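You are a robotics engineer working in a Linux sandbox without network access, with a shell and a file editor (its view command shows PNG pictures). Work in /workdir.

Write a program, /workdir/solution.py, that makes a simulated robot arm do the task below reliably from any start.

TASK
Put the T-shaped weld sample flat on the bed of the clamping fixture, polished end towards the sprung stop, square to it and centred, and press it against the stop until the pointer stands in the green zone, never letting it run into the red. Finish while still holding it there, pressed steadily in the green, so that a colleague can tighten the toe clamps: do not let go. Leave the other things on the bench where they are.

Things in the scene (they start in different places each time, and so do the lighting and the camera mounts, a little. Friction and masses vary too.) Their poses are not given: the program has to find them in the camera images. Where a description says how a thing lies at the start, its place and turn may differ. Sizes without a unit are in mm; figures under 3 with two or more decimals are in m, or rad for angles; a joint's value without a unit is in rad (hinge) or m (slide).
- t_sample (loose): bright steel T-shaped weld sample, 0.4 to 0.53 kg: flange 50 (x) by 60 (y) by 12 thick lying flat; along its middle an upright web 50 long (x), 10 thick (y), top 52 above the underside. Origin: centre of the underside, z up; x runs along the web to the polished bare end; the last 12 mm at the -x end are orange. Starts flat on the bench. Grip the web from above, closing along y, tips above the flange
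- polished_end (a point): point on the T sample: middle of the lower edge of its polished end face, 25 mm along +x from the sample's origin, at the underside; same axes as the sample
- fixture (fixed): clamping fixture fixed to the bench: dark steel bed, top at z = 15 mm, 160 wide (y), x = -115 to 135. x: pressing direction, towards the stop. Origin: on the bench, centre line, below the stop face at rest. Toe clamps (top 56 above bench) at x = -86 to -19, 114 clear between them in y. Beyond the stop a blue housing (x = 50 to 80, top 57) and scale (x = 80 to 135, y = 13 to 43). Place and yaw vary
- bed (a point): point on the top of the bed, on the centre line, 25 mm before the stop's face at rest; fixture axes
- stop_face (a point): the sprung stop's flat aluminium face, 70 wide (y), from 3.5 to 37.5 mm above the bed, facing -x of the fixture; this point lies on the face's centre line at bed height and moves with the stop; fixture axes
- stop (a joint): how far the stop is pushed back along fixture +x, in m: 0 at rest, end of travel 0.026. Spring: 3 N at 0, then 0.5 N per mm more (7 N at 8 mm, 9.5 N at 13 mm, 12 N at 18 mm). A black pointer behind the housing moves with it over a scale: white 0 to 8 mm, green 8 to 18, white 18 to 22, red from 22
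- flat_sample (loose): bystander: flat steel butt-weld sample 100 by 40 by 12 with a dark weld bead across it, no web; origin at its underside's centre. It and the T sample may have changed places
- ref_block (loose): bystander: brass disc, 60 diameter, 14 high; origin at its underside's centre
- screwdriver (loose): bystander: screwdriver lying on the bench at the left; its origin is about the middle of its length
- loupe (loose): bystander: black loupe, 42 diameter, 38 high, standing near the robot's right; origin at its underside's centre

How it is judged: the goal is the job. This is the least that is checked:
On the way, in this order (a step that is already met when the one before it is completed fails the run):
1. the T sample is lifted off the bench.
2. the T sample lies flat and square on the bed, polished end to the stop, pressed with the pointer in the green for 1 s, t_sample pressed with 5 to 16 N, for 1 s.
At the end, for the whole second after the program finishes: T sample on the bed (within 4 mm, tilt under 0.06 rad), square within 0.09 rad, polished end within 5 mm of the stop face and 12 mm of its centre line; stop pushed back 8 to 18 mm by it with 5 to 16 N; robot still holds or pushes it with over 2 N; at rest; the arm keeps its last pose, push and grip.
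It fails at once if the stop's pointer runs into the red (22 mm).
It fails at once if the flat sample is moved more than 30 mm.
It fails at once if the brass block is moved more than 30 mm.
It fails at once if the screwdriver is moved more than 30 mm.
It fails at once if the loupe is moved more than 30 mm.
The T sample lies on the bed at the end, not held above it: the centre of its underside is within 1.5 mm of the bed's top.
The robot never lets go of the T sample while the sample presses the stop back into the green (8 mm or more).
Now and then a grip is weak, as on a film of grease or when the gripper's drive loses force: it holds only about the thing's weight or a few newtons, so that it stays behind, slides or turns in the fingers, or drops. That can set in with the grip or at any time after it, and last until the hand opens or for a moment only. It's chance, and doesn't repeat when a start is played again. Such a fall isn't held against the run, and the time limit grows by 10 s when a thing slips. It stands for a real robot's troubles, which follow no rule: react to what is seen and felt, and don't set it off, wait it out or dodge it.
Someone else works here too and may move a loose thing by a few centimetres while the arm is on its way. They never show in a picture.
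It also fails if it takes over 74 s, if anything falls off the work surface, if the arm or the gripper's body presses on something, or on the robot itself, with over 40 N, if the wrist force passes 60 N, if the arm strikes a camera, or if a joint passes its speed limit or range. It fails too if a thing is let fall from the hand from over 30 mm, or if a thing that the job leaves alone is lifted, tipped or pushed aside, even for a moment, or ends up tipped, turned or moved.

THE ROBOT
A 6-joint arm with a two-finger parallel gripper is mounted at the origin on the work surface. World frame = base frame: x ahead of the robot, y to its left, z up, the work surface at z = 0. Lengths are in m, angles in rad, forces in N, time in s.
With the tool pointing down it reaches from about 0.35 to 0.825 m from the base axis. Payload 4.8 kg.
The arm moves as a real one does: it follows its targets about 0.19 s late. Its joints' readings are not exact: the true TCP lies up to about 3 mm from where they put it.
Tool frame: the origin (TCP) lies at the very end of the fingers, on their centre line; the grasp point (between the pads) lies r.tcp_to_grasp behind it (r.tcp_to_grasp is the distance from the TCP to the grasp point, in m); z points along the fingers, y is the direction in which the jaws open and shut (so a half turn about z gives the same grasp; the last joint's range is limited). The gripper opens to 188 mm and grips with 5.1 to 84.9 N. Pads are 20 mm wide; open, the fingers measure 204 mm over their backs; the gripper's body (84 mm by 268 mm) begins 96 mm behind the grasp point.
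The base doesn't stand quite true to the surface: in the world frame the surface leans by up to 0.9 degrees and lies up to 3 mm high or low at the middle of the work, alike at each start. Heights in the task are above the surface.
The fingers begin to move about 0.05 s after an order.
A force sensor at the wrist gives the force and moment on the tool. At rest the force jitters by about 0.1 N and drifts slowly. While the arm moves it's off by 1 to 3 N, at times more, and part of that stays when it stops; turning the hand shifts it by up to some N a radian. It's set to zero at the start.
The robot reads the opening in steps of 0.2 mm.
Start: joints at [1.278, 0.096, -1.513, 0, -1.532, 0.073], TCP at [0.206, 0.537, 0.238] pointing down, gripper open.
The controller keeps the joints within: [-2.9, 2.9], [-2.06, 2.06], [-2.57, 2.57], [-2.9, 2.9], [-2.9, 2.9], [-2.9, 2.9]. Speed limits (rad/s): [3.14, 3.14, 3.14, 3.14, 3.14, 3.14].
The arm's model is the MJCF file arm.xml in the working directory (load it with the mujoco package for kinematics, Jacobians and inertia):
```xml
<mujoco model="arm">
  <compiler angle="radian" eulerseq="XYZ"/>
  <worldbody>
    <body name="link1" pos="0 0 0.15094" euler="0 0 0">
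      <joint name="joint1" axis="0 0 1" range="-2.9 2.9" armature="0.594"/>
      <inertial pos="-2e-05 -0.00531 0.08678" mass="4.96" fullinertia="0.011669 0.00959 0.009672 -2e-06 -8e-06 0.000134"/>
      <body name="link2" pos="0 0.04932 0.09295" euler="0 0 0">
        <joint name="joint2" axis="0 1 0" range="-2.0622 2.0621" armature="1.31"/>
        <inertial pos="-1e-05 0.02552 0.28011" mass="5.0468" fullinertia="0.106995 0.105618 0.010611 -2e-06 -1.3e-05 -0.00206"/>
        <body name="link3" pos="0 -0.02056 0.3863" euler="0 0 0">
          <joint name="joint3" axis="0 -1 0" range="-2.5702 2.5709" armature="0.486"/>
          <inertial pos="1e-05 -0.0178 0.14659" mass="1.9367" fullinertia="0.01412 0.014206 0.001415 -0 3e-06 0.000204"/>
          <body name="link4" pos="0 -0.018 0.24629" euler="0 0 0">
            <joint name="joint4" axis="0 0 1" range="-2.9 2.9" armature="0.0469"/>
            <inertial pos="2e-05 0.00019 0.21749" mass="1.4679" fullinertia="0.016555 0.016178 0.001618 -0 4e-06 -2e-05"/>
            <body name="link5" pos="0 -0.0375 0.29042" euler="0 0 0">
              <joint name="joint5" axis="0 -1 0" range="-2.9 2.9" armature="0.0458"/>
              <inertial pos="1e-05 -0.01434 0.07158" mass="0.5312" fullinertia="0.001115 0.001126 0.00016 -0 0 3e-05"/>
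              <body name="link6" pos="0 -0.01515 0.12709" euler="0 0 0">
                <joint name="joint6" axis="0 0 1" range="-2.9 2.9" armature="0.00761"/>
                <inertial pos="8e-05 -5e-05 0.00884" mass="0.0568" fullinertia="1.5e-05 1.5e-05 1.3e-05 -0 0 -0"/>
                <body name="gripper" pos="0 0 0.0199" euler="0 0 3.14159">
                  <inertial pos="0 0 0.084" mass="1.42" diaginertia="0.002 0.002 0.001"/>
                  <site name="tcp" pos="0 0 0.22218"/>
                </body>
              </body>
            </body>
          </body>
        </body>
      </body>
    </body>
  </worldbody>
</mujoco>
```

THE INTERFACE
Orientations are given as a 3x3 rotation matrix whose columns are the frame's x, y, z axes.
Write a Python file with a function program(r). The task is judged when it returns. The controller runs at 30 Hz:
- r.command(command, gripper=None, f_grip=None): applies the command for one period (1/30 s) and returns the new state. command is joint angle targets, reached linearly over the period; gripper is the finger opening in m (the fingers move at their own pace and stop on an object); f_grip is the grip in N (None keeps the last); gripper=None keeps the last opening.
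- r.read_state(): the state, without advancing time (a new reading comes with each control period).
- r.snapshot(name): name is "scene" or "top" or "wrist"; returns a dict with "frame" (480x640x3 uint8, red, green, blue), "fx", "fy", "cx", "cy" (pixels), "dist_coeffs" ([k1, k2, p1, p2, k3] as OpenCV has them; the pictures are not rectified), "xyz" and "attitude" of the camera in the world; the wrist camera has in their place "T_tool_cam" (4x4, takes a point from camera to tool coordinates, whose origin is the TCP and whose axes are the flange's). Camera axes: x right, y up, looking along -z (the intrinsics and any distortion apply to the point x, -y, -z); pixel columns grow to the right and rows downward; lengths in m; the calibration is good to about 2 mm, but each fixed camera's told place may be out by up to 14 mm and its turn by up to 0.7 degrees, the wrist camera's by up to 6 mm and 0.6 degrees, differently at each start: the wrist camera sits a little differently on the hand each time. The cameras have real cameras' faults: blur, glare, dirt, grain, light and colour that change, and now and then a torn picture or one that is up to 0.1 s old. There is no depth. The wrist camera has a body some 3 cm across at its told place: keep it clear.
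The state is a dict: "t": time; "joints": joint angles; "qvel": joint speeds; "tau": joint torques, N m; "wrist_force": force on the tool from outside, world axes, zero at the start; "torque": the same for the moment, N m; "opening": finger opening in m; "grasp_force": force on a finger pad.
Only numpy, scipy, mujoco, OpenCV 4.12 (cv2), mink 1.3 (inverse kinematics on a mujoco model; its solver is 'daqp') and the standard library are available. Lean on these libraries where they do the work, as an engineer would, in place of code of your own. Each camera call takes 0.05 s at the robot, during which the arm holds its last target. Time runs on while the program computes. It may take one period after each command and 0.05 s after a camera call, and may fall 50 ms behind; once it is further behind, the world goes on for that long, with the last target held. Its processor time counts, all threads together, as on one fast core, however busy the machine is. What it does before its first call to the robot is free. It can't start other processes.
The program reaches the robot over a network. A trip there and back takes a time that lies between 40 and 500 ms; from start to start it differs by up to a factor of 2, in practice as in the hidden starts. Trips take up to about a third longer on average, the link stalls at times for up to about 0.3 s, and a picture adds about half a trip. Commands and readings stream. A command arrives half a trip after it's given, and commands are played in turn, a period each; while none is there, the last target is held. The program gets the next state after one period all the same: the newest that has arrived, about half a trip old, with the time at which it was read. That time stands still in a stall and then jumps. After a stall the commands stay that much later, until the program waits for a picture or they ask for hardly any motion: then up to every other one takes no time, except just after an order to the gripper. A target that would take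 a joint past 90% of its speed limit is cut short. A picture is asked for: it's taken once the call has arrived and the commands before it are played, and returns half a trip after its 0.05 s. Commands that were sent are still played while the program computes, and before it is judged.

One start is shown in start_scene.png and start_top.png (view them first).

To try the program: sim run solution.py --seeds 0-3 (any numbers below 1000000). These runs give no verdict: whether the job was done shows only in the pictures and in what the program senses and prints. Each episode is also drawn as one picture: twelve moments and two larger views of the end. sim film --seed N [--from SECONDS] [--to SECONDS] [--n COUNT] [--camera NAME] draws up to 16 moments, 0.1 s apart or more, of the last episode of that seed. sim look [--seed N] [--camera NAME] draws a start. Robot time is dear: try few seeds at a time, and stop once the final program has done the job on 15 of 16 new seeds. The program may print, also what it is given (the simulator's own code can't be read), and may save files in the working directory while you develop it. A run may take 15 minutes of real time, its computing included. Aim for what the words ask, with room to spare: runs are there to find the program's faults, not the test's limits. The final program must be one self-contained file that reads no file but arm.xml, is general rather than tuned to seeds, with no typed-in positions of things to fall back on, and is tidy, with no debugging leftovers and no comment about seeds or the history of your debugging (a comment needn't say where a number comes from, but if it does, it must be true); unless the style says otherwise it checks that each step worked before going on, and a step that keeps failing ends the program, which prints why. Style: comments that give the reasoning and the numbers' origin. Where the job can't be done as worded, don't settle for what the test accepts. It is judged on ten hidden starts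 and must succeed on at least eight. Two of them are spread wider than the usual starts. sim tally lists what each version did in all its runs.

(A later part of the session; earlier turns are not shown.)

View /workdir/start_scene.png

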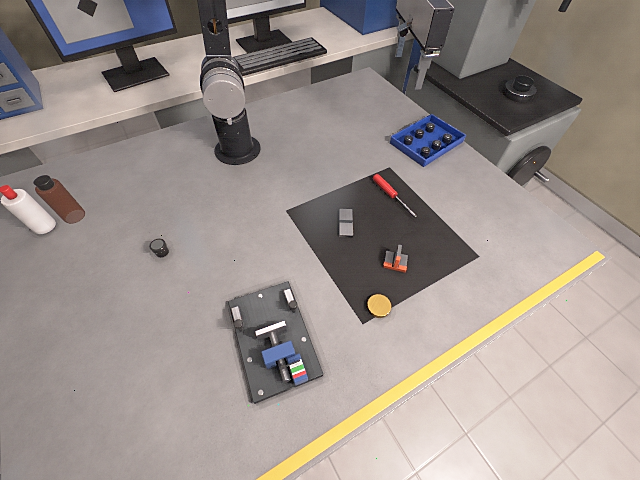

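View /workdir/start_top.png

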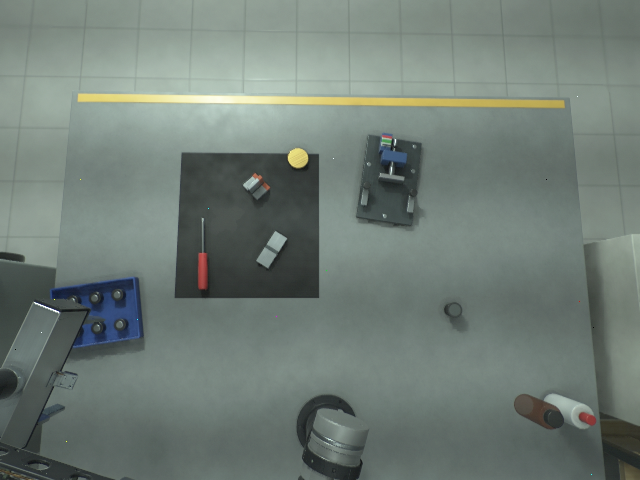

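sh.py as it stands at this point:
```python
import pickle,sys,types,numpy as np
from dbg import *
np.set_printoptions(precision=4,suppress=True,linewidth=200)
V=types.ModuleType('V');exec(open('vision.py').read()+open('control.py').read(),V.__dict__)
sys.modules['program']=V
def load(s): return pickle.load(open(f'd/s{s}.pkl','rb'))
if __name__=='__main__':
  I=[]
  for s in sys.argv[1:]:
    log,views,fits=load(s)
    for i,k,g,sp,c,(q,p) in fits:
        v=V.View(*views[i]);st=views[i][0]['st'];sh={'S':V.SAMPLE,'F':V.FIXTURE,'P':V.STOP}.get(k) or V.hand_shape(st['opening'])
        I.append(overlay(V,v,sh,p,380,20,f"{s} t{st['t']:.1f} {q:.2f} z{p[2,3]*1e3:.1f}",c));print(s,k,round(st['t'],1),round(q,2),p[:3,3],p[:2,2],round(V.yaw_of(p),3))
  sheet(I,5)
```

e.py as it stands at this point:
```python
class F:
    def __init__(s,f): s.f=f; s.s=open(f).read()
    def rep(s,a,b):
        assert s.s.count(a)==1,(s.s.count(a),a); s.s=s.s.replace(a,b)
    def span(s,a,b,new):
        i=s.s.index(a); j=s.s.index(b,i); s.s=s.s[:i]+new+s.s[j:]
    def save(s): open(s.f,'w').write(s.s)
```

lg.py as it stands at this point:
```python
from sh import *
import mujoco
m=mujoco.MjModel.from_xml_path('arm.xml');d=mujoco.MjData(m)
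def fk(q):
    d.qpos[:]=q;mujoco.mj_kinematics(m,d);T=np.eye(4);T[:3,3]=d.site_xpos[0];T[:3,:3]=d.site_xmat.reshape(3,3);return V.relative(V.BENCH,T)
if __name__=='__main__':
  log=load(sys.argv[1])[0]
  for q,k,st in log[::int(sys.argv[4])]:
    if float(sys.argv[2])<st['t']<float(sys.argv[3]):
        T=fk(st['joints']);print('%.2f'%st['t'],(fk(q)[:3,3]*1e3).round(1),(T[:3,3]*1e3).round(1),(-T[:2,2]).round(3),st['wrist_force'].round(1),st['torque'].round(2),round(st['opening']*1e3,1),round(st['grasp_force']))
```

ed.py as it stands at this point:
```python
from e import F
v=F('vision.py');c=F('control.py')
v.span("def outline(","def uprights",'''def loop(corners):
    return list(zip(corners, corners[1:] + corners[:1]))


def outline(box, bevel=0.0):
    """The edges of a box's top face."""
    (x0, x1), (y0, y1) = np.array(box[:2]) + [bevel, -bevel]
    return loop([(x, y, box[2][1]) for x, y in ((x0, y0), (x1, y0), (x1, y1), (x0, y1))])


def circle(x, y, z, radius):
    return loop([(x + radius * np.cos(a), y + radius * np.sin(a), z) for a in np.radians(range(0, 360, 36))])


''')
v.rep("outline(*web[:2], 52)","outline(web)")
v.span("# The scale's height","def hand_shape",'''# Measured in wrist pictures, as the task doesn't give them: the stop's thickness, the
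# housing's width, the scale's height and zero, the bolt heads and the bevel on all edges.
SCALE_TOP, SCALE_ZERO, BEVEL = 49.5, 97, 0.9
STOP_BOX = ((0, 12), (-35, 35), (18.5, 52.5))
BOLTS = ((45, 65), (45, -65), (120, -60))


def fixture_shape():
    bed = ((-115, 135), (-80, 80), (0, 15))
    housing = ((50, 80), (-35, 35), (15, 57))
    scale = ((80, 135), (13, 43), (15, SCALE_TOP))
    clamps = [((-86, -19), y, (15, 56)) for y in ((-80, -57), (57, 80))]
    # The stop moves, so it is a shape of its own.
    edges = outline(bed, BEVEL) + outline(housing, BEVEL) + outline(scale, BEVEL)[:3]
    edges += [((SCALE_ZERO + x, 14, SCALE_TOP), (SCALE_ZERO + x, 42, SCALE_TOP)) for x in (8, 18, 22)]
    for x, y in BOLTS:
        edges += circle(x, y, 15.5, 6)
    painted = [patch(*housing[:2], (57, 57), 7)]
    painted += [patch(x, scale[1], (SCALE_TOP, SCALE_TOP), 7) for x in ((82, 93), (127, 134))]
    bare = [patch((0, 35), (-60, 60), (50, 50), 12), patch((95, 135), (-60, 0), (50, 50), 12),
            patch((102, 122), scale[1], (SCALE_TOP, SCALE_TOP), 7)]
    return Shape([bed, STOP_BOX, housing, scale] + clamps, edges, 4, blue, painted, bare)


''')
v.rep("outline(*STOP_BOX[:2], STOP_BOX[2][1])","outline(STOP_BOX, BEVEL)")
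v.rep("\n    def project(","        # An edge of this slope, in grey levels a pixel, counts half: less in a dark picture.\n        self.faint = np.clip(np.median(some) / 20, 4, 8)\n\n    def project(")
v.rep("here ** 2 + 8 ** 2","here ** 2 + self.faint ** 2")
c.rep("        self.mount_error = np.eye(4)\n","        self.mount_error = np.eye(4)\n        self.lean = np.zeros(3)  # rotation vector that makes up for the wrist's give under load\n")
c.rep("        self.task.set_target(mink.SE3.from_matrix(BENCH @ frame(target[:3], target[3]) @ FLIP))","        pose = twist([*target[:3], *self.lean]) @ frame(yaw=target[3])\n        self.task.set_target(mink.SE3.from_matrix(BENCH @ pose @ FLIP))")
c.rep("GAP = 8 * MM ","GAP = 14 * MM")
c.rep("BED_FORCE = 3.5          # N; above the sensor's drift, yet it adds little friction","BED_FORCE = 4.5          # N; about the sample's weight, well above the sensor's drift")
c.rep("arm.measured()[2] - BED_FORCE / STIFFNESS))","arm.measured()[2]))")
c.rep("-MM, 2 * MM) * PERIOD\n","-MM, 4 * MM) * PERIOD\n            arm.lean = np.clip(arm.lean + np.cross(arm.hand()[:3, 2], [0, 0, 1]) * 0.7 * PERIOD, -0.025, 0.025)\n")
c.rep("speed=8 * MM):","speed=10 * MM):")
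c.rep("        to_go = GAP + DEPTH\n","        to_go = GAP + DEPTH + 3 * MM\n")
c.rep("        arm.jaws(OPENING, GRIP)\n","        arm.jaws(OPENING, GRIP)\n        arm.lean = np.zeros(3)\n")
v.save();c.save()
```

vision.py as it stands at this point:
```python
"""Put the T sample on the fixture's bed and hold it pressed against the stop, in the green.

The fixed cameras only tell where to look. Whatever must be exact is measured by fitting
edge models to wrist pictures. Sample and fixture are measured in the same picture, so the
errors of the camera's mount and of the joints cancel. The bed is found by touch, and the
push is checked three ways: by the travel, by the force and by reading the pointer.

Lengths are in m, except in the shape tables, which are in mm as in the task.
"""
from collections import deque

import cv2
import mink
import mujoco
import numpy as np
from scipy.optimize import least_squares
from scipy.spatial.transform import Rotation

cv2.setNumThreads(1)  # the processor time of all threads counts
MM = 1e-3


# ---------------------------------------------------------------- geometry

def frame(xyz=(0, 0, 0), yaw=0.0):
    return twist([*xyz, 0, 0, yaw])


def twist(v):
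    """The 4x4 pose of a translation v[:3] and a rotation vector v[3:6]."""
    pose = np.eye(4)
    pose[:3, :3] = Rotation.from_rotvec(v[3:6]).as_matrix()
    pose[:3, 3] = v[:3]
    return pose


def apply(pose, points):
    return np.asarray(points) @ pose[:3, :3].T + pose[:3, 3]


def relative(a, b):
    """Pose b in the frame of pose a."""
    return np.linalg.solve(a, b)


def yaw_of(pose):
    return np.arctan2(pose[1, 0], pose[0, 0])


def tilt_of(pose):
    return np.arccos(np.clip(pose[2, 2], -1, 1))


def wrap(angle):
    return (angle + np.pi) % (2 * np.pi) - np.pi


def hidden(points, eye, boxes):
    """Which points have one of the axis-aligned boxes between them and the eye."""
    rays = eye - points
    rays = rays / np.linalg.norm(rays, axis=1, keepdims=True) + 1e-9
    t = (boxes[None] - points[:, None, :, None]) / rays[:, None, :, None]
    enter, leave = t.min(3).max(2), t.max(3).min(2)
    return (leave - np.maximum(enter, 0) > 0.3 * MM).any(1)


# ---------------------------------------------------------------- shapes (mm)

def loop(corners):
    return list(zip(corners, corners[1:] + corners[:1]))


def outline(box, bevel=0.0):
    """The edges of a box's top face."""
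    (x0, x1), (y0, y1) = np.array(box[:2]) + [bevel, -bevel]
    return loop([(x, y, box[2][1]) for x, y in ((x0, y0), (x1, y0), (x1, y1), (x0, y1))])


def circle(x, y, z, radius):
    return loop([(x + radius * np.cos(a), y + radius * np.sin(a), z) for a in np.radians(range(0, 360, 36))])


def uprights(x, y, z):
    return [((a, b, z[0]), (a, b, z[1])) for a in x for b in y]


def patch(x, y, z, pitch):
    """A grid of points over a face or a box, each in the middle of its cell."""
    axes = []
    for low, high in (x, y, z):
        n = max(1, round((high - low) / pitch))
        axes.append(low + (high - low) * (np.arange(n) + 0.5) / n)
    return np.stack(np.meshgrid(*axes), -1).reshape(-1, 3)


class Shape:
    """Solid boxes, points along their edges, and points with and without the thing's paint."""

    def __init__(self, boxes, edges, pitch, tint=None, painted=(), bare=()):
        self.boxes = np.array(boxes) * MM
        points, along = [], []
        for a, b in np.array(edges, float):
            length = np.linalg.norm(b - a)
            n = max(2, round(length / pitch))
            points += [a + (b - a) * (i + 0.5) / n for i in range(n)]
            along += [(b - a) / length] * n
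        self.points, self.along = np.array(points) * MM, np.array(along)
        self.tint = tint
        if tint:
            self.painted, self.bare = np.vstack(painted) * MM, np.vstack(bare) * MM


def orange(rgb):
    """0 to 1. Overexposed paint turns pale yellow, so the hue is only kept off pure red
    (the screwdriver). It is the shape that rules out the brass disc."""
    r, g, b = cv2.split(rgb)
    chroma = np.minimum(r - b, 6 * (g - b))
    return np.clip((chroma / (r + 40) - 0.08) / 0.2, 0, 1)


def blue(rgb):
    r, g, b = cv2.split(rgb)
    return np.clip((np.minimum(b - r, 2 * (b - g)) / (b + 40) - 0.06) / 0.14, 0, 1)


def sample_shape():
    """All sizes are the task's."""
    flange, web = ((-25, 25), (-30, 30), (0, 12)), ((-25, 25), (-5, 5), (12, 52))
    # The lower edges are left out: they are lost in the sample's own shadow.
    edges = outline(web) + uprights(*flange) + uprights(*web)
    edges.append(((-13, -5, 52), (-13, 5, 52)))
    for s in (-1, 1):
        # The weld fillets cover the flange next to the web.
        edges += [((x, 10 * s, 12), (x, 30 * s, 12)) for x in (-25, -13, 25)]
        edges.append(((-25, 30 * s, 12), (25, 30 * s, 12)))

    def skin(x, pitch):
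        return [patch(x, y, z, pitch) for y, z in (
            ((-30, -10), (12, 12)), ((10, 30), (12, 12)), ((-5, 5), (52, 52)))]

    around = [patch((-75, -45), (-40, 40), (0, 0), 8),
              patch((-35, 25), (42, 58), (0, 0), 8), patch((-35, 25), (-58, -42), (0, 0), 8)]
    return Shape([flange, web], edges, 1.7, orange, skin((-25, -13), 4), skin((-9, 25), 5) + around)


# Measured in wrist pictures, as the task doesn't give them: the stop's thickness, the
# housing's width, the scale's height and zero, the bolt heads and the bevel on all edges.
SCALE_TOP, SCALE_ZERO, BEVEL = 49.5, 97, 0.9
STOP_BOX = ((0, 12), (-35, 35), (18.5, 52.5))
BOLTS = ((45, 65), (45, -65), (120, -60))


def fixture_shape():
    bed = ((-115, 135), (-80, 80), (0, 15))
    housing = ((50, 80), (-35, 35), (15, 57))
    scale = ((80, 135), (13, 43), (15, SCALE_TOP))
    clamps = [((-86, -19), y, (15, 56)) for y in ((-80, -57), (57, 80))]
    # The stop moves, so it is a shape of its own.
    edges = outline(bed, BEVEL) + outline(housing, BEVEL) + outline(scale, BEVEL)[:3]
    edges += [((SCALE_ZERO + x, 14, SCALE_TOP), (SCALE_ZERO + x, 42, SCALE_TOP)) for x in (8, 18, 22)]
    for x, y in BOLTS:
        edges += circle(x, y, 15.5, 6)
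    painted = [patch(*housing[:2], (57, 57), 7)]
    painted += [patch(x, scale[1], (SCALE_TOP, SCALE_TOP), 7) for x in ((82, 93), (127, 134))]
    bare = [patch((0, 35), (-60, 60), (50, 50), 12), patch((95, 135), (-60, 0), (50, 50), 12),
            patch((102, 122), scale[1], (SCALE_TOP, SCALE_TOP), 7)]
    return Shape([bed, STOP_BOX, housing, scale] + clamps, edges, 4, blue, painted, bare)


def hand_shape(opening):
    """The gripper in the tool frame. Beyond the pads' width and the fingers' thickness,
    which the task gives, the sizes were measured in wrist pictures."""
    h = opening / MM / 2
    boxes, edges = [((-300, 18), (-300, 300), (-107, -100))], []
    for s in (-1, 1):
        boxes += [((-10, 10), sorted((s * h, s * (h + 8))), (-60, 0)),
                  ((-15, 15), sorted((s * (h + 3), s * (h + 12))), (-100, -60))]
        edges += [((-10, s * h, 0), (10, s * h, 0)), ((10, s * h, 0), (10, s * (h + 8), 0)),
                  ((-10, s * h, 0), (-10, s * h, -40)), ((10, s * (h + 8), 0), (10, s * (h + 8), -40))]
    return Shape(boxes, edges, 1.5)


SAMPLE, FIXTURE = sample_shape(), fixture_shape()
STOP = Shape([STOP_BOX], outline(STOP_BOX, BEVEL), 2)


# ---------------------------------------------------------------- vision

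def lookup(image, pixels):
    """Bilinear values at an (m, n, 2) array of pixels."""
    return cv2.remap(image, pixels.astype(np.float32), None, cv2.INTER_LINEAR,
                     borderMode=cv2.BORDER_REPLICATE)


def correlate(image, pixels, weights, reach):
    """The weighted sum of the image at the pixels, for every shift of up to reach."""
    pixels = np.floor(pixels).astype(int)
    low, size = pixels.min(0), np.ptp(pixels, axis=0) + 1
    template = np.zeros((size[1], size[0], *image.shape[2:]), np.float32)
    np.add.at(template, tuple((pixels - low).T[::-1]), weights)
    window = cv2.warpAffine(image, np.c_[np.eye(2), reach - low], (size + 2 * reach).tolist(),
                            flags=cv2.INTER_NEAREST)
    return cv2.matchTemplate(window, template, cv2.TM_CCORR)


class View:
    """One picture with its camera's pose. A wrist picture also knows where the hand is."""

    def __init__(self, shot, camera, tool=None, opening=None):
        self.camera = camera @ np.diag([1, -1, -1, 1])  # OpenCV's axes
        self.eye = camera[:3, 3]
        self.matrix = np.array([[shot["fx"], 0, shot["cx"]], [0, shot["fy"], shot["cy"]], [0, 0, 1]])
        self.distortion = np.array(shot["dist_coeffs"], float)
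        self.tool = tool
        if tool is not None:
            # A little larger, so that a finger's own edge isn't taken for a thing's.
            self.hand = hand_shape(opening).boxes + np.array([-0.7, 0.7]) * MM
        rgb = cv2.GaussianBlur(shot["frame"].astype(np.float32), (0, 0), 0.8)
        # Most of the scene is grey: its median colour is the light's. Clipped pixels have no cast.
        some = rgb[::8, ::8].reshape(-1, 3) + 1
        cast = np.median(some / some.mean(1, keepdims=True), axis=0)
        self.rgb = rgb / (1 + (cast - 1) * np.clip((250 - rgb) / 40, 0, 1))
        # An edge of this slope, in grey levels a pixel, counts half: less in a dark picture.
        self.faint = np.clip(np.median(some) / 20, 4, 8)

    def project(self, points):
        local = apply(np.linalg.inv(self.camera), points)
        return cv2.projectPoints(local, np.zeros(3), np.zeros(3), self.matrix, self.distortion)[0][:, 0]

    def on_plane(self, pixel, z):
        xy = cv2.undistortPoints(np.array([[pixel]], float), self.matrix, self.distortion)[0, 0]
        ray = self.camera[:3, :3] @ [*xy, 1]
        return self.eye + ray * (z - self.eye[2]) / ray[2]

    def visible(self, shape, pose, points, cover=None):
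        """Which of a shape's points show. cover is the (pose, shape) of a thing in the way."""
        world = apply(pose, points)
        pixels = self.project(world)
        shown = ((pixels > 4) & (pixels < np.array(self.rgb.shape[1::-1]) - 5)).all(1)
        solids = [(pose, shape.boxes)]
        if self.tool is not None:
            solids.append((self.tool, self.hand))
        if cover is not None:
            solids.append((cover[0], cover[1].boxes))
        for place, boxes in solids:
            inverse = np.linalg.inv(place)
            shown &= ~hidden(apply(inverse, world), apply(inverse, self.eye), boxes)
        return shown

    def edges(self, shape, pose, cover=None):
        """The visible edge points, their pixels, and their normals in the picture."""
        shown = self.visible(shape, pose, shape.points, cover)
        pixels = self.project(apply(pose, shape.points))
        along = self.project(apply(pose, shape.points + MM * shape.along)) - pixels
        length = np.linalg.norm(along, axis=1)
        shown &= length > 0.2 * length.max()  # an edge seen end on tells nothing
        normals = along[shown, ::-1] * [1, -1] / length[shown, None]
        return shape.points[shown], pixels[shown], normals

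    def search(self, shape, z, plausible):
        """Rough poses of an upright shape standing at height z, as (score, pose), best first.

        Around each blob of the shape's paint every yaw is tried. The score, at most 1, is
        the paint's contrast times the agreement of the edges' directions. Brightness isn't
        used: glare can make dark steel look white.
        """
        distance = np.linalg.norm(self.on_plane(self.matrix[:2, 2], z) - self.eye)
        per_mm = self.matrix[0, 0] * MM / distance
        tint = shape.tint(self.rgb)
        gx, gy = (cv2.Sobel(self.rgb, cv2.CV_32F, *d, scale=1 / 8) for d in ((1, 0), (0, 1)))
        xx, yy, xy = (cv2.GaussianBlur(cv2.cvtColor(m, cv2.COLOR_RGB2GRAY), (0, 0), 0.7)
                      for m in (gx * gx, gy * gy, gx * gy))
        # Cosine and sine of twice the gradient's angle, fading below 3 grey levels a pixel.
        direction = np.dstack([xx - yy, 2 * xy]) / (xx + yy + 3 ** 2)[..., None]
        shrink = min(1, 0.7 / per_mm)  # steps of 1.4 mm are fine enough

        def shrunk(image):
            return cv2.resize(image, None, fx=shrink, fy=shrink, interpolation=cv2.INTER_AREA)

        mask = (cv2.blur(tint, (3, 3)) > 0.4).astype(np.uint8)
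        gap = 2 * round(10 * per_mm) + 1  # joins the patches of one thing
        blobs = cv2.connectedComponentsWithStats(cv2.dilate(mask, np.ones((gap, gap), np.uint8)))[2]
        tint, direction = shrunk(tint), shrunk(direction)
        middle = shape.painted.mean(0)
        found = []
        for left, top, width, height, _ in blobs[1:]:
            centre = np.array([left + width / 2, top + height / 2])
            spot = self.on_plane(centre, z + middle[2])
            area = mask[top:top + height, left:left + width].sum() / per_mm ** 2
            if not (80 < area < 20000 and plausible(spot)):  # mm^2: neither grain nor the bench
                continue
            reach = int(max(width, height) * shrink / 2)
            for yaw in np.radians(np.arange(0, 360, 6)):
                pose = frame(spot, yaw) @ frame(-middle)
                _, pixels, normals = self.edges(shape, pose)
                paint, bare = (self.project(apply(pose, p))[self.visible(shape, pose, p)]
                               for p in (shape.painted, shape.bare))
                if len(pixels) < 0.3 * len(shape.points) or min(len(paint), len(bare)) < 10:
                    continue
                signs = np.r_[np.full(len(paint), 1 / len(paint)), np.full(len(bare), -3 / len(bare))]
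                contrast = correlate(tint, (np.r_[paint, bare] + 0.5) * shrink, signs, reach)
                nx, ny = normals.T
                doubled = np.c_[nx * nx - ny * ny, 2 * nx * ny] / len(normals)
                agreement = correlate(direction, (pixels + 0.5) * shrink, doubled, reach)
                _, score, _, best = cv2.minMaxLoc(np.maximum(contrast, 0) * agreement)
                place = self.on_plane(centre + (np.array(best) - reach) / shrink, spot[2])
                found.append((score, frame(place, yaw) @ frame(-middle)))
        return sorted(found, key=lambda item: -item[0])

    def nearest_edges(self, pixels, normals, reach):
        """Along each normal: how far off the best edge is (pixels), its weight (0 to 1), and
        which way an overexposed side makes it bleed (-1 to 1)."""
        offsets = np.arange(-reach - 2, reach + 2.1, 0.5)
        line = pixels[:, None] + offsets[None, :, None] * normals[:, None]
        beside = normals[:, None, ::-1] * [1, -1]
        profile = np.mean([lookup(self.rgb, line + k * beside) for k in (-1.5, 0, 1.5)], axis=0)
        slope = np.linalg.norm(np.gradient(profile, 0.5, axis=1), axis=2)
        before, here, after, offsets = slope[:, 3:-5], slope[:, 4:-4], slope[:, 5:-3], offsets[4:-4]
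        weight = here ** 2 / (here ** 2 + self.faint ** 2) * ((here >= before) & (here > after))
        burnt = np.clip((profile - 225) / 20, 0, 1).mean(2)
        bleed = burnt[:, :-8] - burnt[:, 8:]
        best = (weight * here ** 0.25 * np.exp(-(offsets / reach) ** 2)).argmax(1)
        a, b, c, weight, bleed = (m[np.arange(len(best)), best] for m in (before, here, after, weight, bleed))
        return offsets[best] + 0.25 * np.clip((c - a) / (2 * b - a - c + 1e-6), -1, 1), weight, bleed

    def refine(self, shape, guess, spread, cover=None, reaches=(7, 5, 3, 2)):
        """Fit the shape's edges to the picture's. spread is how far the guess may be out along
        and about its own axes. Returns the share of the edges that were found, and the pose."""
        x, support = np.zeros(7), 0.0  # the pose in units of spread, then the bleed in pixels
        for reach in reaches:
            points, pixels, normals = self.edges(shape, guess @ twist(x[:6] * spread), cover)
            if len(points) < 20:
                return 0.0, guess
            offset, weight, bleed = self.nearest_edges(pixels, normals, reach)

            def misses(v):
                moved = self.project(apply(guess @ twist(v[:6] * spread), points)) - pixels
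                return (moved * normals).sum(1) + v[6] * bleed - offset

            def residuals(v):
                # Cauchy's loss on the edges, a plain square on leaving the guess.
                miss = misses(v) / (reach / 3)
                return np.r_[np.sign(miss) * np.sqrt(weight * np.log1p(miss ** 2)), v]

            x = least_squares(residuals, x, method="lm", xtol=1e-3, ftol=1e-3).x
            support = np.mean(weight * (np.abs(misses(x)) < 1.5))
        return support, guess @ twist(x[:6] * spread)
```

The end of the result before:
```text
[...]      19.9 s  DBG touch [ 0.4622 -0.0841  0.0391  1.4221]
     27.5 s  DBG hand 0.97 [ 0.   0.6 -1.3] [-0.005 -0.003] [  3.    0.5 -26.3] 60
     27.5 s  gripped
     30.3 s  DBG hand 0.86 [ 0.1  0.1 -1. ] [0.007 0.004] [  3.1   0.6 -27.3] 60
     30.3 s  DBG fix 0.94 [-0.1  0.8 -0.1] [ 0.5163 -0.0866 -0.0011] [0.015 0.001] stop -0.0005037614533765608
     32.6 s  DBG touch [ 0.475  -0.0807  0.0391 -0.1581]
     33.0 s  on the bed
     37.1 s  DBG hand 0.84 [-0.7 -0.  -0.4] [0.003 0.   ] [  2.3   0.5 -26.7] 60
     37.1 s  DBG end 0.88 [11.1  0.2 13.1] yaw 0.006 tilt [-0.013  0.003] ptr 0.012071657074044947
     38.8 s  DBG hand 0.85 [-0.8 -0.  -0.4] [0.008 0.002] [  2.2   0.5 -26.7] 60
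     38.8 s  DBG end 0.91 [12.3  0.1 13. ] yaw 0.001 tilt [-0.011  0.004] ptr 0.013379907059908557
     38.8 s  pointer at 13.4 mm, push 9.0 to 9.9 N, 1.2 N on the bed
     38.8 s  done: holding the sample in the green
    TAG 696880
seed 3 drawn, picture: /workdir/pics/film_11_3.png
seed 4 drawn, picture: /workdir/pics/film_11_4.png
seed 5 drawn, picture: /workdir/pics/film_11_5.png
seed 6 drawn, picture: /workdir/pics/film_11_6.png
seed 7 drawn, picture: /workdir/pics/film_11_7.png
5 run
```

```bash
cd /workdir; cat > sh2.py <<'E'
from sh import *
I=[]
for a in sys.argv[1:]:
    s,ts=a.split(':');log,views,fits=load(s)
    for t in map(float,ts.split(',')):
        i,k,g,sp,c,(q,p)=min([f for f in fits if f[1]=='S'],key=lambda f:abs(views[f[0]][0]['st']['t']-t))
        I.append(overlay(V,V.View(*views[i]),V.SAMPLE,p,620,22,f"{s} t{t:.1f} {q:.2f} z{p[2,3]*1e3:.1f}",c))
sheet(I,3)
E
python sh2.py 3:42.9,44.8 4:22.4,28.5,48.8,67.2 5:12.8,19.3,28.4
```

View /workdir/m.png

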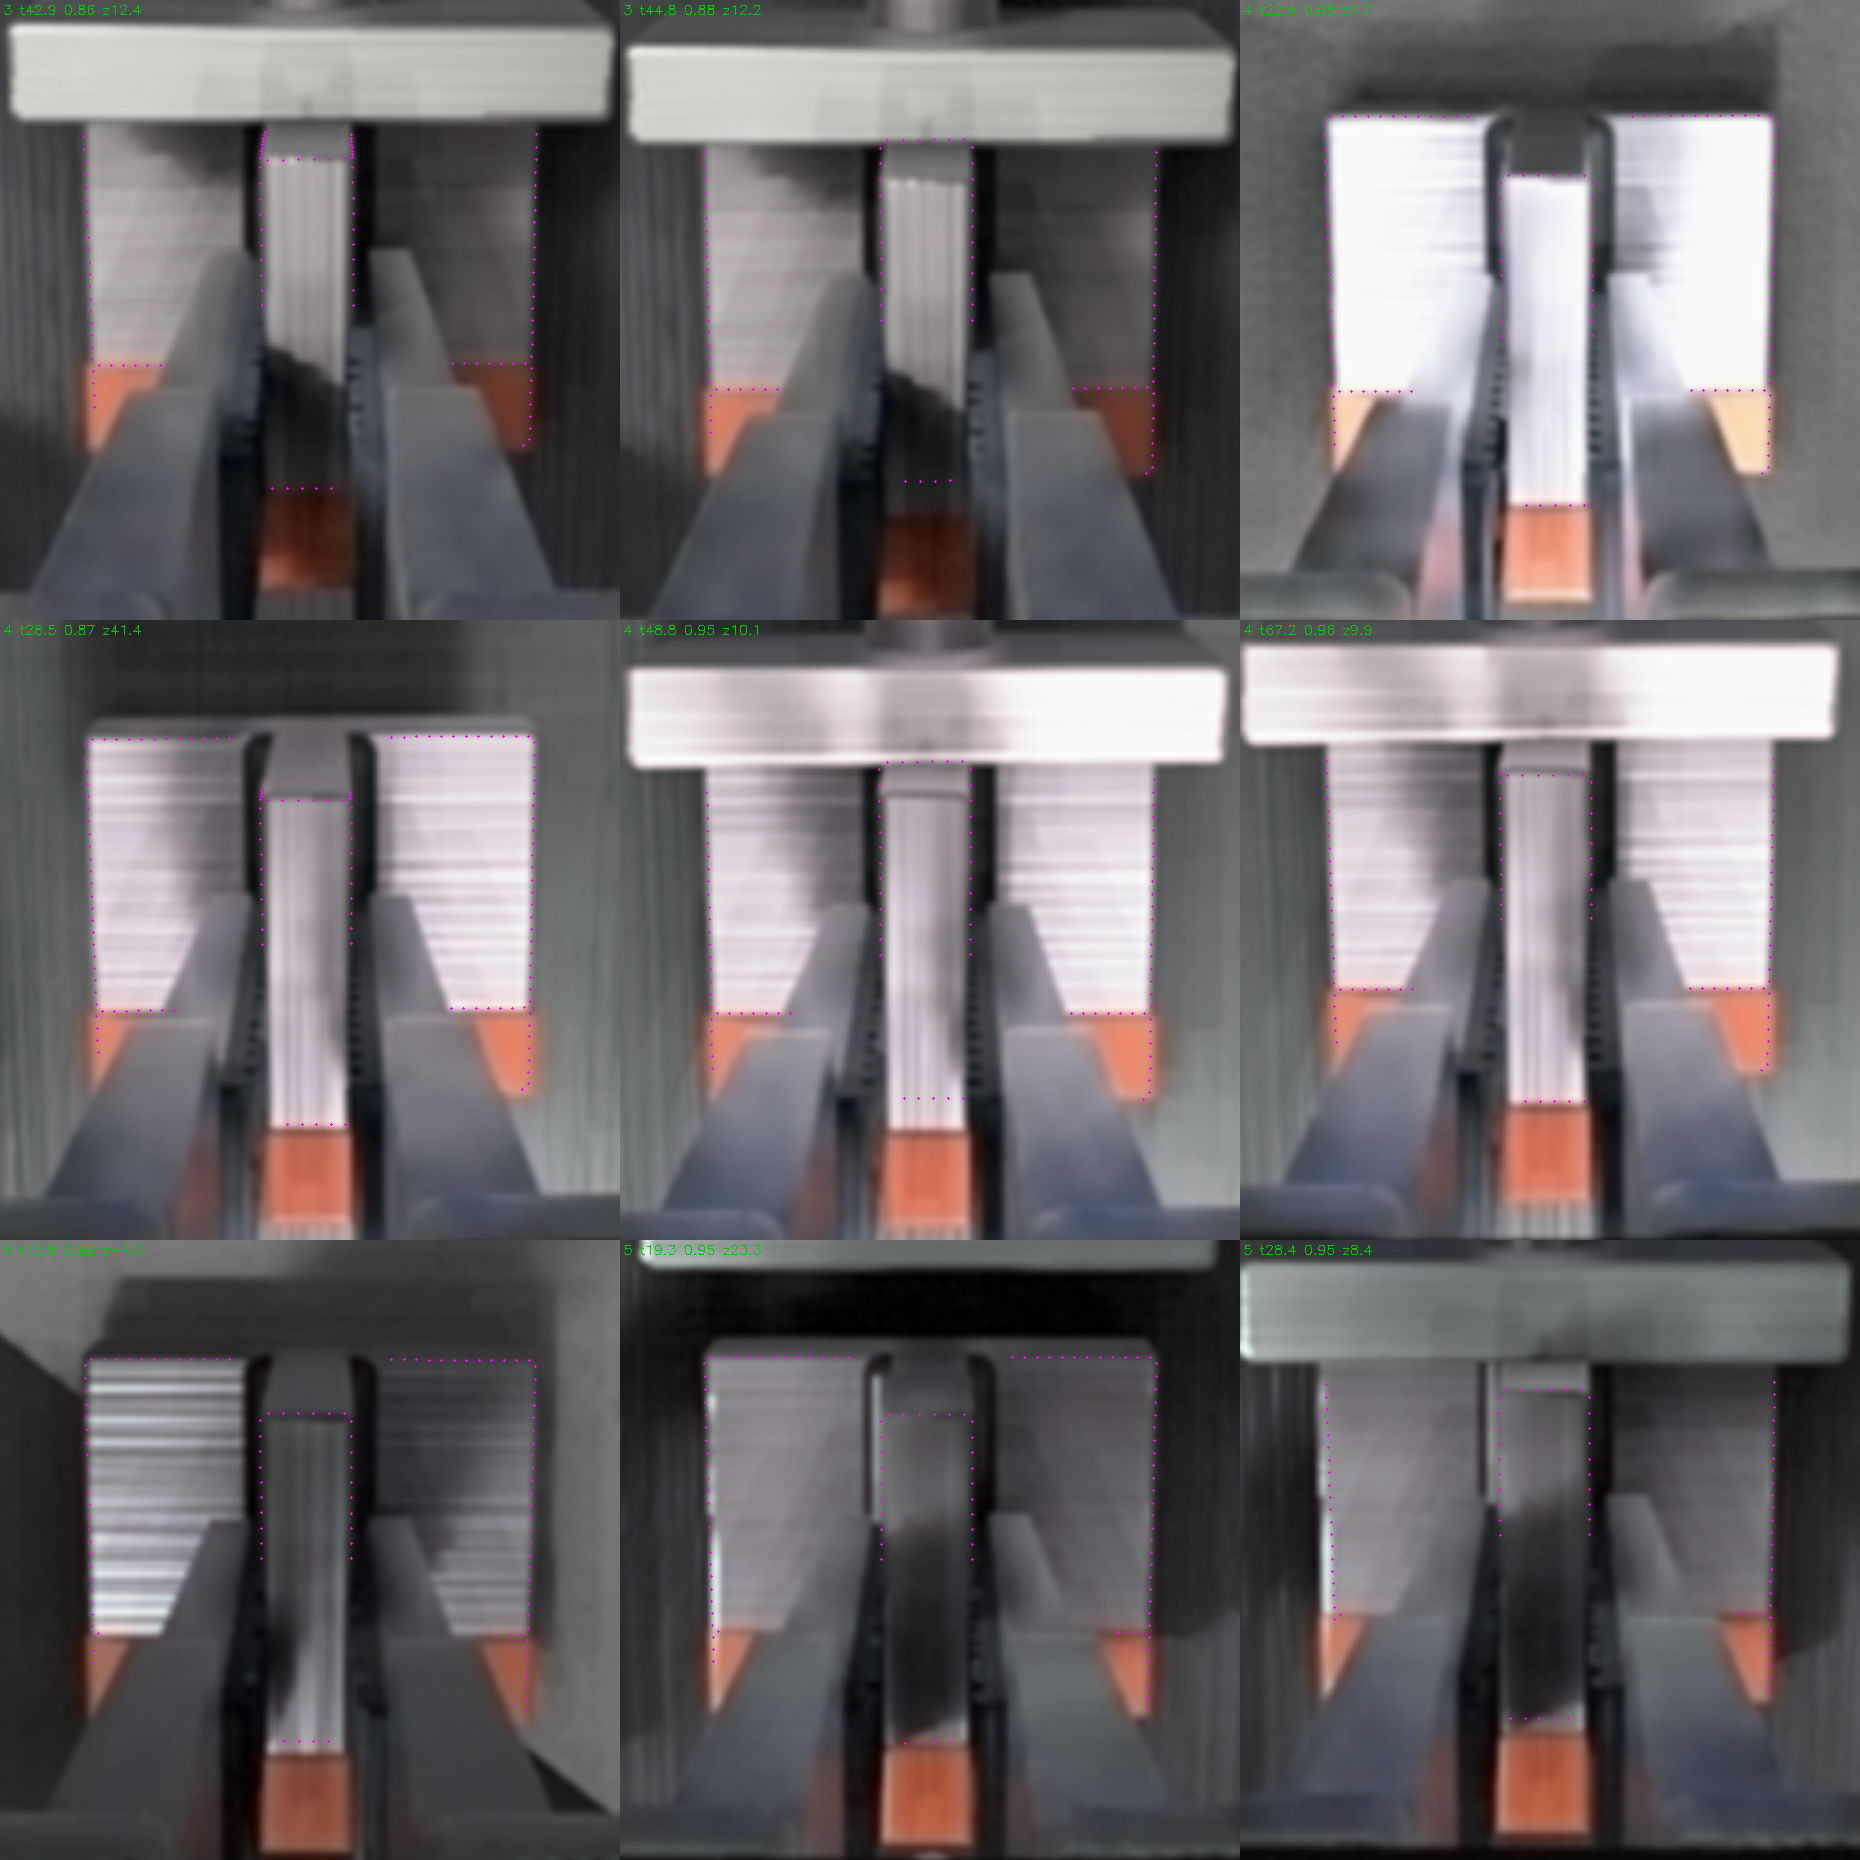

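```bash
cd /workdir; cat > ed.py <<'E'
from e import F
v=F('vision.py');c=F('control.py')
v.span("class Shape:","def orange",'''class Shape:
    """Solid boxes, points along their edges and along the borders of the thing's paint, and
    points with and without that paint."""

    def __init__(self, boxes, edges, pitch, tint=None, painted=(), bare=(), borders=()):
        self.boxes = np.array(boxes) * MM
        points, along, is_border = [], [], []
        # The borders are short but can't be mistaken, so they get four times the points.
        for lines, spacing, border in ((edges, pitch, False), (borders, pitch / 4, True)):
            for a, b in np.array(lines, float):
                length = np.linalg.norm(b - a)
                n = max(2, round(length / spacing))
                points += [a + (b - a) * (i + 0.5) / n for i in range(n)]
                along += [(b - a) / length] * n
                is_border += [border] * n
        self.points, self.along, self.is_border = np.array(points) * MM, np.array(along), np.array(is_border)
        self.tint = tint
        if tint:
            self.painted, self.bare = np.vstack(painted) * MM, np.vstack(bare) * MM


''')
v.rep("    edges.append(((-13, -5, 52), (-13, 5, 52)))\n","    borders = [((-13, -4.5, 52), (-13, 4.5, 52))]\n")
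v.rep("for x in (-25, -13, 25)]\n","for x in (-25, 25)]\n        borders.append(((-13, 21 * s, 12), (-13, 29.5 * s, 12)))\n")
v.rep("1.7, orange, skin((-25, -13), 4), skin((-9, 25), 5) + around)","1.7, orange, skin((-25, -13), 4), skin((-9, 25), 5) + around, borders)")
v.rep("[((-300, 18), (-300, 300), (-107, -100))], []","[((-42, 18), (-134, 134), (-110, -107))], []")
v.rep("(-100, -60))]","(-100, -60)),\n                  ((-18, 18), sorted((s * (h + 3), s * (h + 60))), (-107, -100))]")
v.rep('"""The visible edge points, their pixels, and their normals in the picture."""','"""Which edge points show, their pixels, and their normals in the picture."""')
v.rep("return shape.points[shown], pixels[shown], normals","return shown, pixels[shown], normals")
v.rep("def nearest_edges(self, pixels, normals, reach)","def nearest_edges(self, pixels, normals, is_border, reach)")
v.rep("        slope = np.linalg.norm(np.gradient(profile, 0.5, axis=1), axis=2)\n","""        change = np.gradient(profile, 0.5, axis=1)
        # The orange's border is sought in red minus blue, where shadows and brush marks don't show.
        slope = np.where(is_border[:, None], 2 * np.abs(change @ [1, 0, -1]), np.linalg.norm(change, axis=2))
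""")
v.rep("            points, pixels, normals = self.edges(shape, guess @ twist(x[:6] * spread), cover)\n","            shown, pixels, normals = self.edges(shape, guess @ twist(x[:6] * spread), cover)\n            points = shape.points[shown]\n")
v.rep("self.nearest_edges(pixels, normals, reach)","self.nearest_edges(pixels, normals, shape.is_border[shown], reach)")
v.save()
E
python ed.py; cat > t2.py <<'E'
from sh import *
SP=np.array([.005,.002,0,0,.03,.02])
for s in sys.argv[1:]:
    log,views,fits=load(s);ref=None
    for i,k,g,sp,c,(q,p) in fits:
        if k!='S': continue
        v=V.View(*views[i]);st=views[i][0]['st'];hand=views[i][2]@V.FLIP
        if st['opening']>.02:
            z=.015*(p[2,3]>.007);f=v.search(V.SAMPLE,z,lambda x:np.linalg.norm(x[:2]-p[:2,3])<.17)
            q,p2=v.best_fit(V.SAMPLE,[b for a,b in f[:3]],np.array([.005,.005,0,0,0,.1]));print(s,'stand %.2f %.2f'%(f[0][0],q),(p2[:3,3]-p[:3,3])*1e3);stand=p2;ref=None;continue
        first=ref is None
        if first: ref=V.relative(hand,stand)
        R=[v.refine(V.SAMPLE,hand@ref@V.frame((x*1e-3,0,0)),SP,c) for x in (0,-3,3,-6,6)]
        q,p=max(R,key=lambda a:a[0]);ch=V.relative(hand@ref,p)
        print('   t%.1f %.2f'%(st['t'],q),(ch[:2,3]*1e3).round(1),ch[0,2].round(3),np.round([a for a,b in R],2))
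        if first: ref=V.relative(hand,p)
E
python t2.py 0 1 2 3 4 5 6 7; python lg.py 7 32 40 7
```

```text
0 stand 0.23 0.89 [ 0.3543 -0.3129 -0.7927]
   t12.8 0.82 [0.6 0.4] 0.005 [0.82 0.82 0.82 0.54 0.49]
   t14.6 0.85 [-0.2 -0.1] 0.003 [0.83 0.85 0.85 0.6  0.48]
   t18.4 0.92 [-0.4 -0. ] 0.001 [0.92 0.92 0.92 0.63 0.68]
   t19.8 0.92 [-0.5 -0. ] 0.003 [0.92 0.92 0.92 0.67 0.57]
   t26.6 0.91 [-0.4 -0.1] -0.002 [0.91 0.91 0.91 0.74 0.77]
   t29.0 0.92 [-0.4 -0.1] -0.003 [0.91 0.91 0.92 0.75 0.77]
   t30.8 0.92 [-0.4 -0.1] -0.003 [0.92 0.92 0.76 0.75 0.77]
1 stand 0.64 0.98 [ 0.0407  0.0075 -0.3748]
   t11.8 0.99 [-0.1  0.2] 0.006 [0.99 0.99 0.94 0.68 0.5 ]
   t13.3 0.97 [0. 0.] -0.0 [0.96 0.97 0.96 0.67 0.46]
   t17.3 0.89 [-0.2  0.1] -0.001 [0.89 0.89 0.89 0.57 0.63]
   t18.6 0.91 [0.1 0.1] -0.005 [0.91 0.89 0.91 0.59 0.52]
   t25.3 0.94 [0.2 0.1] -0.01 [0.94 0.93 0.81 0.61 0.53]
   t27.3 0.94 [0.3 0.1] -0.012 [0.94 0.94 0.82 0.63 0.54]
   t29.0 0.95 [0.2 0.1] -0.011 [0.95 0.95 0.82 0.62 0.54]
2 stand 0.50 0.95 [0.051  0.0908 0.0366]
   t11.7 0.94 [0.2 0.1] 0.002 [0.93 0.94 0.94 0.67 0.47]
   t14.1 0.89 [0. 0.] -0.009 [0.85 0.89 0.85 0.64 0.81]
   t18.1 0.94 [-0.1  0.1] -0.002 [0.93 0.94 0.94 0.61 0.8 ]
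   t19.5 0.85 [-0.1  0.1] -0.007 [0.85 0.85 0.85 0.58 0.56]
   t26.4 0.92 [-0.1  0.1] -0.008 [0.92 0.92 0.8  0.58 0.55]
   t28.3 0.92 [-0.1  0. ] -0.006 [0.92 0.92 0.92 0.55 0.54]
   t30.1 0.92 [-0.1  0. ] -0.007 [0.92 0.92 0.92 0.54 0.54]
3 stand 0.61 0.90 [0.4504 0.0669 0.8905]
3 stand 0.75 0.99 [0.635  0.035  1.5754]
   t14.5 0.97 [ 0.3 -0.1] -0.012 [0.97 0.97 0.97 0.5  0.5 ]
   t16.5 0.97 [ 0. -0.] 0.0 [0.97 0.97 0.97 0.51 0.46]
   t20.0 0.84 [-0.   0.2] -0.002 [0.83 0.84 0.84 0.48 0.49]
   t21.6 0.92 [0.1 0.1] -0.004 [0.91 0.91 0.92 0.53 0.47]
3 stand 0.64 0.94 [0.1759 0.1561 0.3066]
   t32.6 0.84 [ 0.4 -0. ] 0.0 [0.83 0.83 0.84 0.6  0.44]
   t35.7 0.88 [-0.1  0.2] -0.007 [0.88 0.88 0.87 0.59 0.42]
   t42.9 0.85 [-0.3  0.2] -0.001 [0.84 0.85 0.72 0.56 0.49]
   t44.8 0.85 [-0.3  0.1] 0.0 [0.85 0.85 0.73 0.55 0.5 ]
   t45.3 0.85 [-0.3  0.2] -0.002 [0.85 0.85 0.74 0.56 0.5 ]
3 stand 0.64 0.93 [0.8728 0.1736 2.8846]
   t52.9 0.83 [0.4 0.3] 0.001 [0.82 0.83 0.82 0.59 0.49]
   t55.0 0.87 [-0.1  0.1] 0.001 [0.86 0.87 0.86 0.51 0.39]
   t62.1 0.85 [-0.  -0.1] -0.002 [0.85 0.85 0.85 0.54 0.52]
   t64.0 0.84 [-0.  -0.1] -0.002 [0.84 0.84 0.84 0.55 0.51]
4 stand 0.77 0.99 [0.1911 0.0644 0.0498]
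   t12.7 0.95 [-0.1  0.5] 0.017 [0.95 0.95 0.95 0.61 0.53]
   t14.4 0.63 [ 3. -1.] 0.018 [0.63 0.45 0.62 0.49 0.62]
   t15.0 0.62 [ 2.9 -0.9] 0.021 [0.62 0.48 0.6  0.5  0.62]
4 stand 0.79 1.00 [ 0.1304  0.0955 -0.3208]
   t22.4 0.95 [0.1 0.6] 0.016 [0.95 0.95 0.95 0.59 0.53]
   t24.3 0.95 [ 0. -0.] 0.0 [0.95 0.95 0.95 0.56 0.55]
   t28.5 0.78 [0.4 0.1] -0.024 [0.78 0.77 0.75 0.57 0.62]
   t29.1 0.77 [0.4 0.1] -0.025 [0.77 0.77 0.76 0.57 0.64]
4 stand 0.75 0.84 [ 1.129  -0.124   4.3518]
   t39.5 0.83 [0.6 0.2] -0.002 [0.81 0.83 0.82 0.61 0.69]
   t41.5 0.79 [-0.1 -0.4] 0.023 [0.77 0.76 0.79 0.56 0.54]
   t48.8 0.85 [-0.3 -0.3] 0.024 [0.77 0.75 0.85 0.56 0.7 ]
   t49.4 0.85 [-0.3 -0.2] 0.025 [0.76 0.75 0.85 0.55 0.74]
4 stand 0.73 0.97 [ 1.2321 -0.4767  4.5856]
   t57.4 0.85 [0.2 0.2] 0.022 [0.75 0.75 0.85 0.58 0.7 ]
   t59.3 0.79 [ 0.1 -0. ] -0.001 [0.79 0.76 0.79 0.51 0.52]
   t66.6 0.84 [-0.   0.1] -0.0 [0.84 0.78 0.84 0.54 0.55]
   t67.2 0.84 [-0.   0.1] -0.0 [0.84 0.79 0.84 0.5  0.54]
   t69.0 0.86 [-0.   0.2] 0.001 [0.86 0.8  0.85 0.52 0.55]
   t69.6 0.87 [-0.1  0.5] 0.001 [0.85 0.79 0.87 0.52 0.55]
4 stand 0.77 0.98 [ 1.331  -0.502   4.6372]
   t77.9 0.80 [-0.1 -0.2] 0.024 [0.76 0.76 0.8  0.61 0.46]
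   t80.2 0.79 [ 6.3 -1.7] -0.016 [0.49 0.69 0.79 0.65 0.79]
   t80.8 0.79 [ 6.3 -1.7] -0.016 [0.47 0.69 0.79 0.65 0.79]
5 stand 0.71 0.92 [ 0.4298 -0.5383  2.5327]
   t12.8 0.81 [-0.6  0.3] -0.001 [0.8  0.74 0.81 0.56 0.47]
   t14.5 0.81 [-4.2 -0.5] 0.088 [0.76 0.81 0.78 0.54 0.47]
   t17.9 0.94 [-0.1 -0.1] 0.009 [0.94 0.94 0.94 0.68 0.61]
   t19.3 0.96 [-0.2 -0.2] 0.01 [0.96 0.96 0.96 0.67 0.61]
   t26.6 0.97 [ 0.  -0.2] 0.002 [0.97 0.96 0.96 0.71 0.52]
   t28.4 0.97 [ 0.  -0.2] 0.004 [0.97 0.96 0.97 0.71 0.53]
6 stand 0.77 0.96 [ 0.4152 -0.0351 -0.7854]
   t12.1 0.90 [0.  0.3] 0.002 [0.9  0.9  0.9  0.64 0.54]
   t13.7 0.88 [-0.   0.1] 0.0 [0.87 0.88 0.87 0.64 0.53]
   t17.7 0.96 [-0.3 -0.2] 0.006 [0.96 0.9  0.95 0.64 0.62]
   t19.0 0.94 [-0.1 -0.2] 0.002 [0.94 0.86 0.94 0.59 0.63]
   t26.2 0.95 [-0.3 -0.2] 0.007 [0.95 0.95 0.95 0.65 0.62]
   t28.0 0.94 [-0.2 -0.2] 0.004 [0.94 0.93 0.93 0.63 0.57]
7 stand 0.76 0.87 [1.4408 0.5318 4.5553]
   t10.6 0.91 [-0.6 -0.6] -0.003 [0.91 0.9  0.79 0.78 0.47]
   t13.0 0.89 [-2.4 -0.1] 0.029 [0.88 0.89 0.85 0.44 0.4 ]
   t16.3 0.96 [-0.3 -0.2] -0.016 [0.96 0.96 0.96 0.5  0.47]
   t17.6 0.98 [-0.3 -0.3] -0.014 [0.98 0.96 0.98 0.52 0.49]
7 stand 0.68 0.93 [0.1813 0.3097 0.9162]
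   t27.5 0.90 [0.  0.6] 0.01 [0.9  0.9  0.86 0.56 0.77]
   t30.3 0.77 [1.3 0.2] -0.011 [0.77 0.77 0.77 0.52 0.7 ]
   t37.1 0.87 [1.2 0.1] -0.009 [0.87 0.86 0.86 0.53 0.48]
   t38.8 0.86 [1.2 0.1] -0.007 [0.86 0.86 0.86 0.59 0.49]
32.17 [474.8 -80.7  39.2] [474.9 -80.7  40.9] [-0. -0.] [-0.9 -2.2 -5.8] [-0.06  0.07 -0.01] 9.6 60
32.40 [474.8 -80.7  38. ] [474.8 -80.6  39.7] [-0. -0.] [-0.8 -2.5 -5.8] [-0.07  0.08 -0.01] 9.6 60
32.63 [474.8 -80.7  39.2] [475.  -80.7  39.1] [-0.  0.] [-1.7 -2.  -1.2] [ 0.04  0.36 -0.02] 9.6 60
32.87 [474.8 -80.7  39.2] [475.4 -80.8  39.1] [-0.001  0.   ] [-2.7 -1.7  5.4] [ 0.12  0.75 -0.02] 9.6 60
33.09 [475.5 -80.8  39.3] [475.4 -80.8  39.1] [-0.001  0.   ] [-2.7 -1.8  5.6] [ 0.13  0.76 -0.02] 9.6 60
33.33 [477.8 -81.2  39.8] [475.4 -80.8  39.1] [-0.001  0.   ] [-2.7 -1.8  5.4] [ 0.14  0.77 -0.02] 9.6 60
33.57 [480.1 -81.5  40.3] [475.9 -80.9  39. ] [-0.  0.] [-3.6 -2.  11.1] [ 0.16  1.13 -0.01] 9.6 60
33.79 [482.4 -81.9  41.1] [477.9 -81.1  39. ] [0. 0.] [-3.3 -2.4  8.8] [ 0.07  0.97 -0.01] 9.6 60
34.03 [484.7 -82.2  41.7] [479.8 -81.2  39. ] [0.001 0.   ] [-2.8 -2.7  5.4] [ 0.05  0.81 -0.02] 9.6 60
34.27 [487.  -82.6  42.1] [482.  -81.2  39.1] [ 0.002 -0.   ] [-1.3 -2.6 -2.1] [-0.02  0.3  -0.02] 9.6 60
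34.51 [489.3 -82.9  42. ] [485.2 -81.4  40.5] [ 0.002 -0.   ] [-0.4 -2.4 -5.8] [-0.08  0.07 -0.02] 9.6 60
34.73 [491.6 -83.3  41.7] [488.  -82.1  41.6] [ 0. -0.] [-1.4 -1.9 -5.7] [ 0.01  0.27 -0.04] 9.6 60
34.97 [493.9 -83.7  41.5] [488.8 -82.6  41. ] [ 0.004 -0.001] [-4.5 -1.7 -5.6] [ 0.14  0.96 -0.03] 9.6 60
35.20 [496.2 -84.   41.3] [491.  -83.   41.1] [ 0.004 -0.001] [-5.6 -2.  -6. ] [ 0.21  1.26 -0.02] 9.6 60
35.43 [498.5 -84.4  41. ] [493.1 -83.4  41. ] [ 0.004 -0.001] [-6.5 -1.8 -4.9] [ 0.2   1.49 -0.02] 9.6 60
35.67 [500.8 -84.7  40.8] [494.7 -83.7  40.6] [ 0.005 -0.001] [-7.4 -1.5 -4.6] [ 0.21  1.69 -0.03] 9.6 60
35.90 [503.1 -85.1  40.6] [496.3 -83.9  40.1] [ 0.006 -0.001] [-8.1 -1.5 -4.6] [ 0.23  1.89 -0.02] 9.6 60
36.13 [504.5 -85.3  40.3] [497.9 -84.2  39.7] [ 0.007 -0.001] [-8.9 -1.4 -4.3] [ 0.24  2.07 -0.01] 9.6 60
36.37 [504.5 -85.3  40.1] [499.4 -84.4  39.3] [ 0.007 -0.001] [-9.2 -1.  -4.5] [ 0.26  2.2  -0.01] 9.6 60
36.59 [504.5 -85.3  39.9] [499.8 -84.5  39.1] [ 0.006 -0.001] [-9.9 -1.3 -4.4] [ 0.24  2.31 -0.01] 9.6 60
36.83 [504.5 -85.3  39.7] [500.2 -84.5  39.1] [ 0.005 -0.001] [-10.2  -1.4  -4.5] [ 0.19  2.38 -0.01] 9.6 60
37.58 [504.5 -85.3  39.5] [500.8 -84.6  39.1] [ 0.003 -0.001] [-10.3  -1.7  -4.7] [ 0.17  2.47 -0.01] 9.6 60
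37.82 [504.5 -85.3  39.3] [501.  -84.7  39. ] [ 0.003 -0.001] [-10.2  -1.6  -4.8] [ 0.17  2.53 -0.03] 9.6 60
38.05 [504.5 -85.3  39. ] [501.2 -84.7  39.1] [ 0.002 -0.001] [-10.5  -1.6  -5. ] [ 0.18  2.56 -0.02] 9.6 60
38.29 [504.5 -85.3  38.8] [501.5 -84.7  39. ] [ 0.002 -0.001] [-10.7  -1.3  -4.6] [ 0.19  2.63 -0.02] 9.6 60
38.52 [504.5 -85.3  38.6] [501.6 -84.8  39. ] [ 0.001 -0.001] [-10.9  -1.4  -4.6] [0.21 2.71 0.  ] 9.6 60
```

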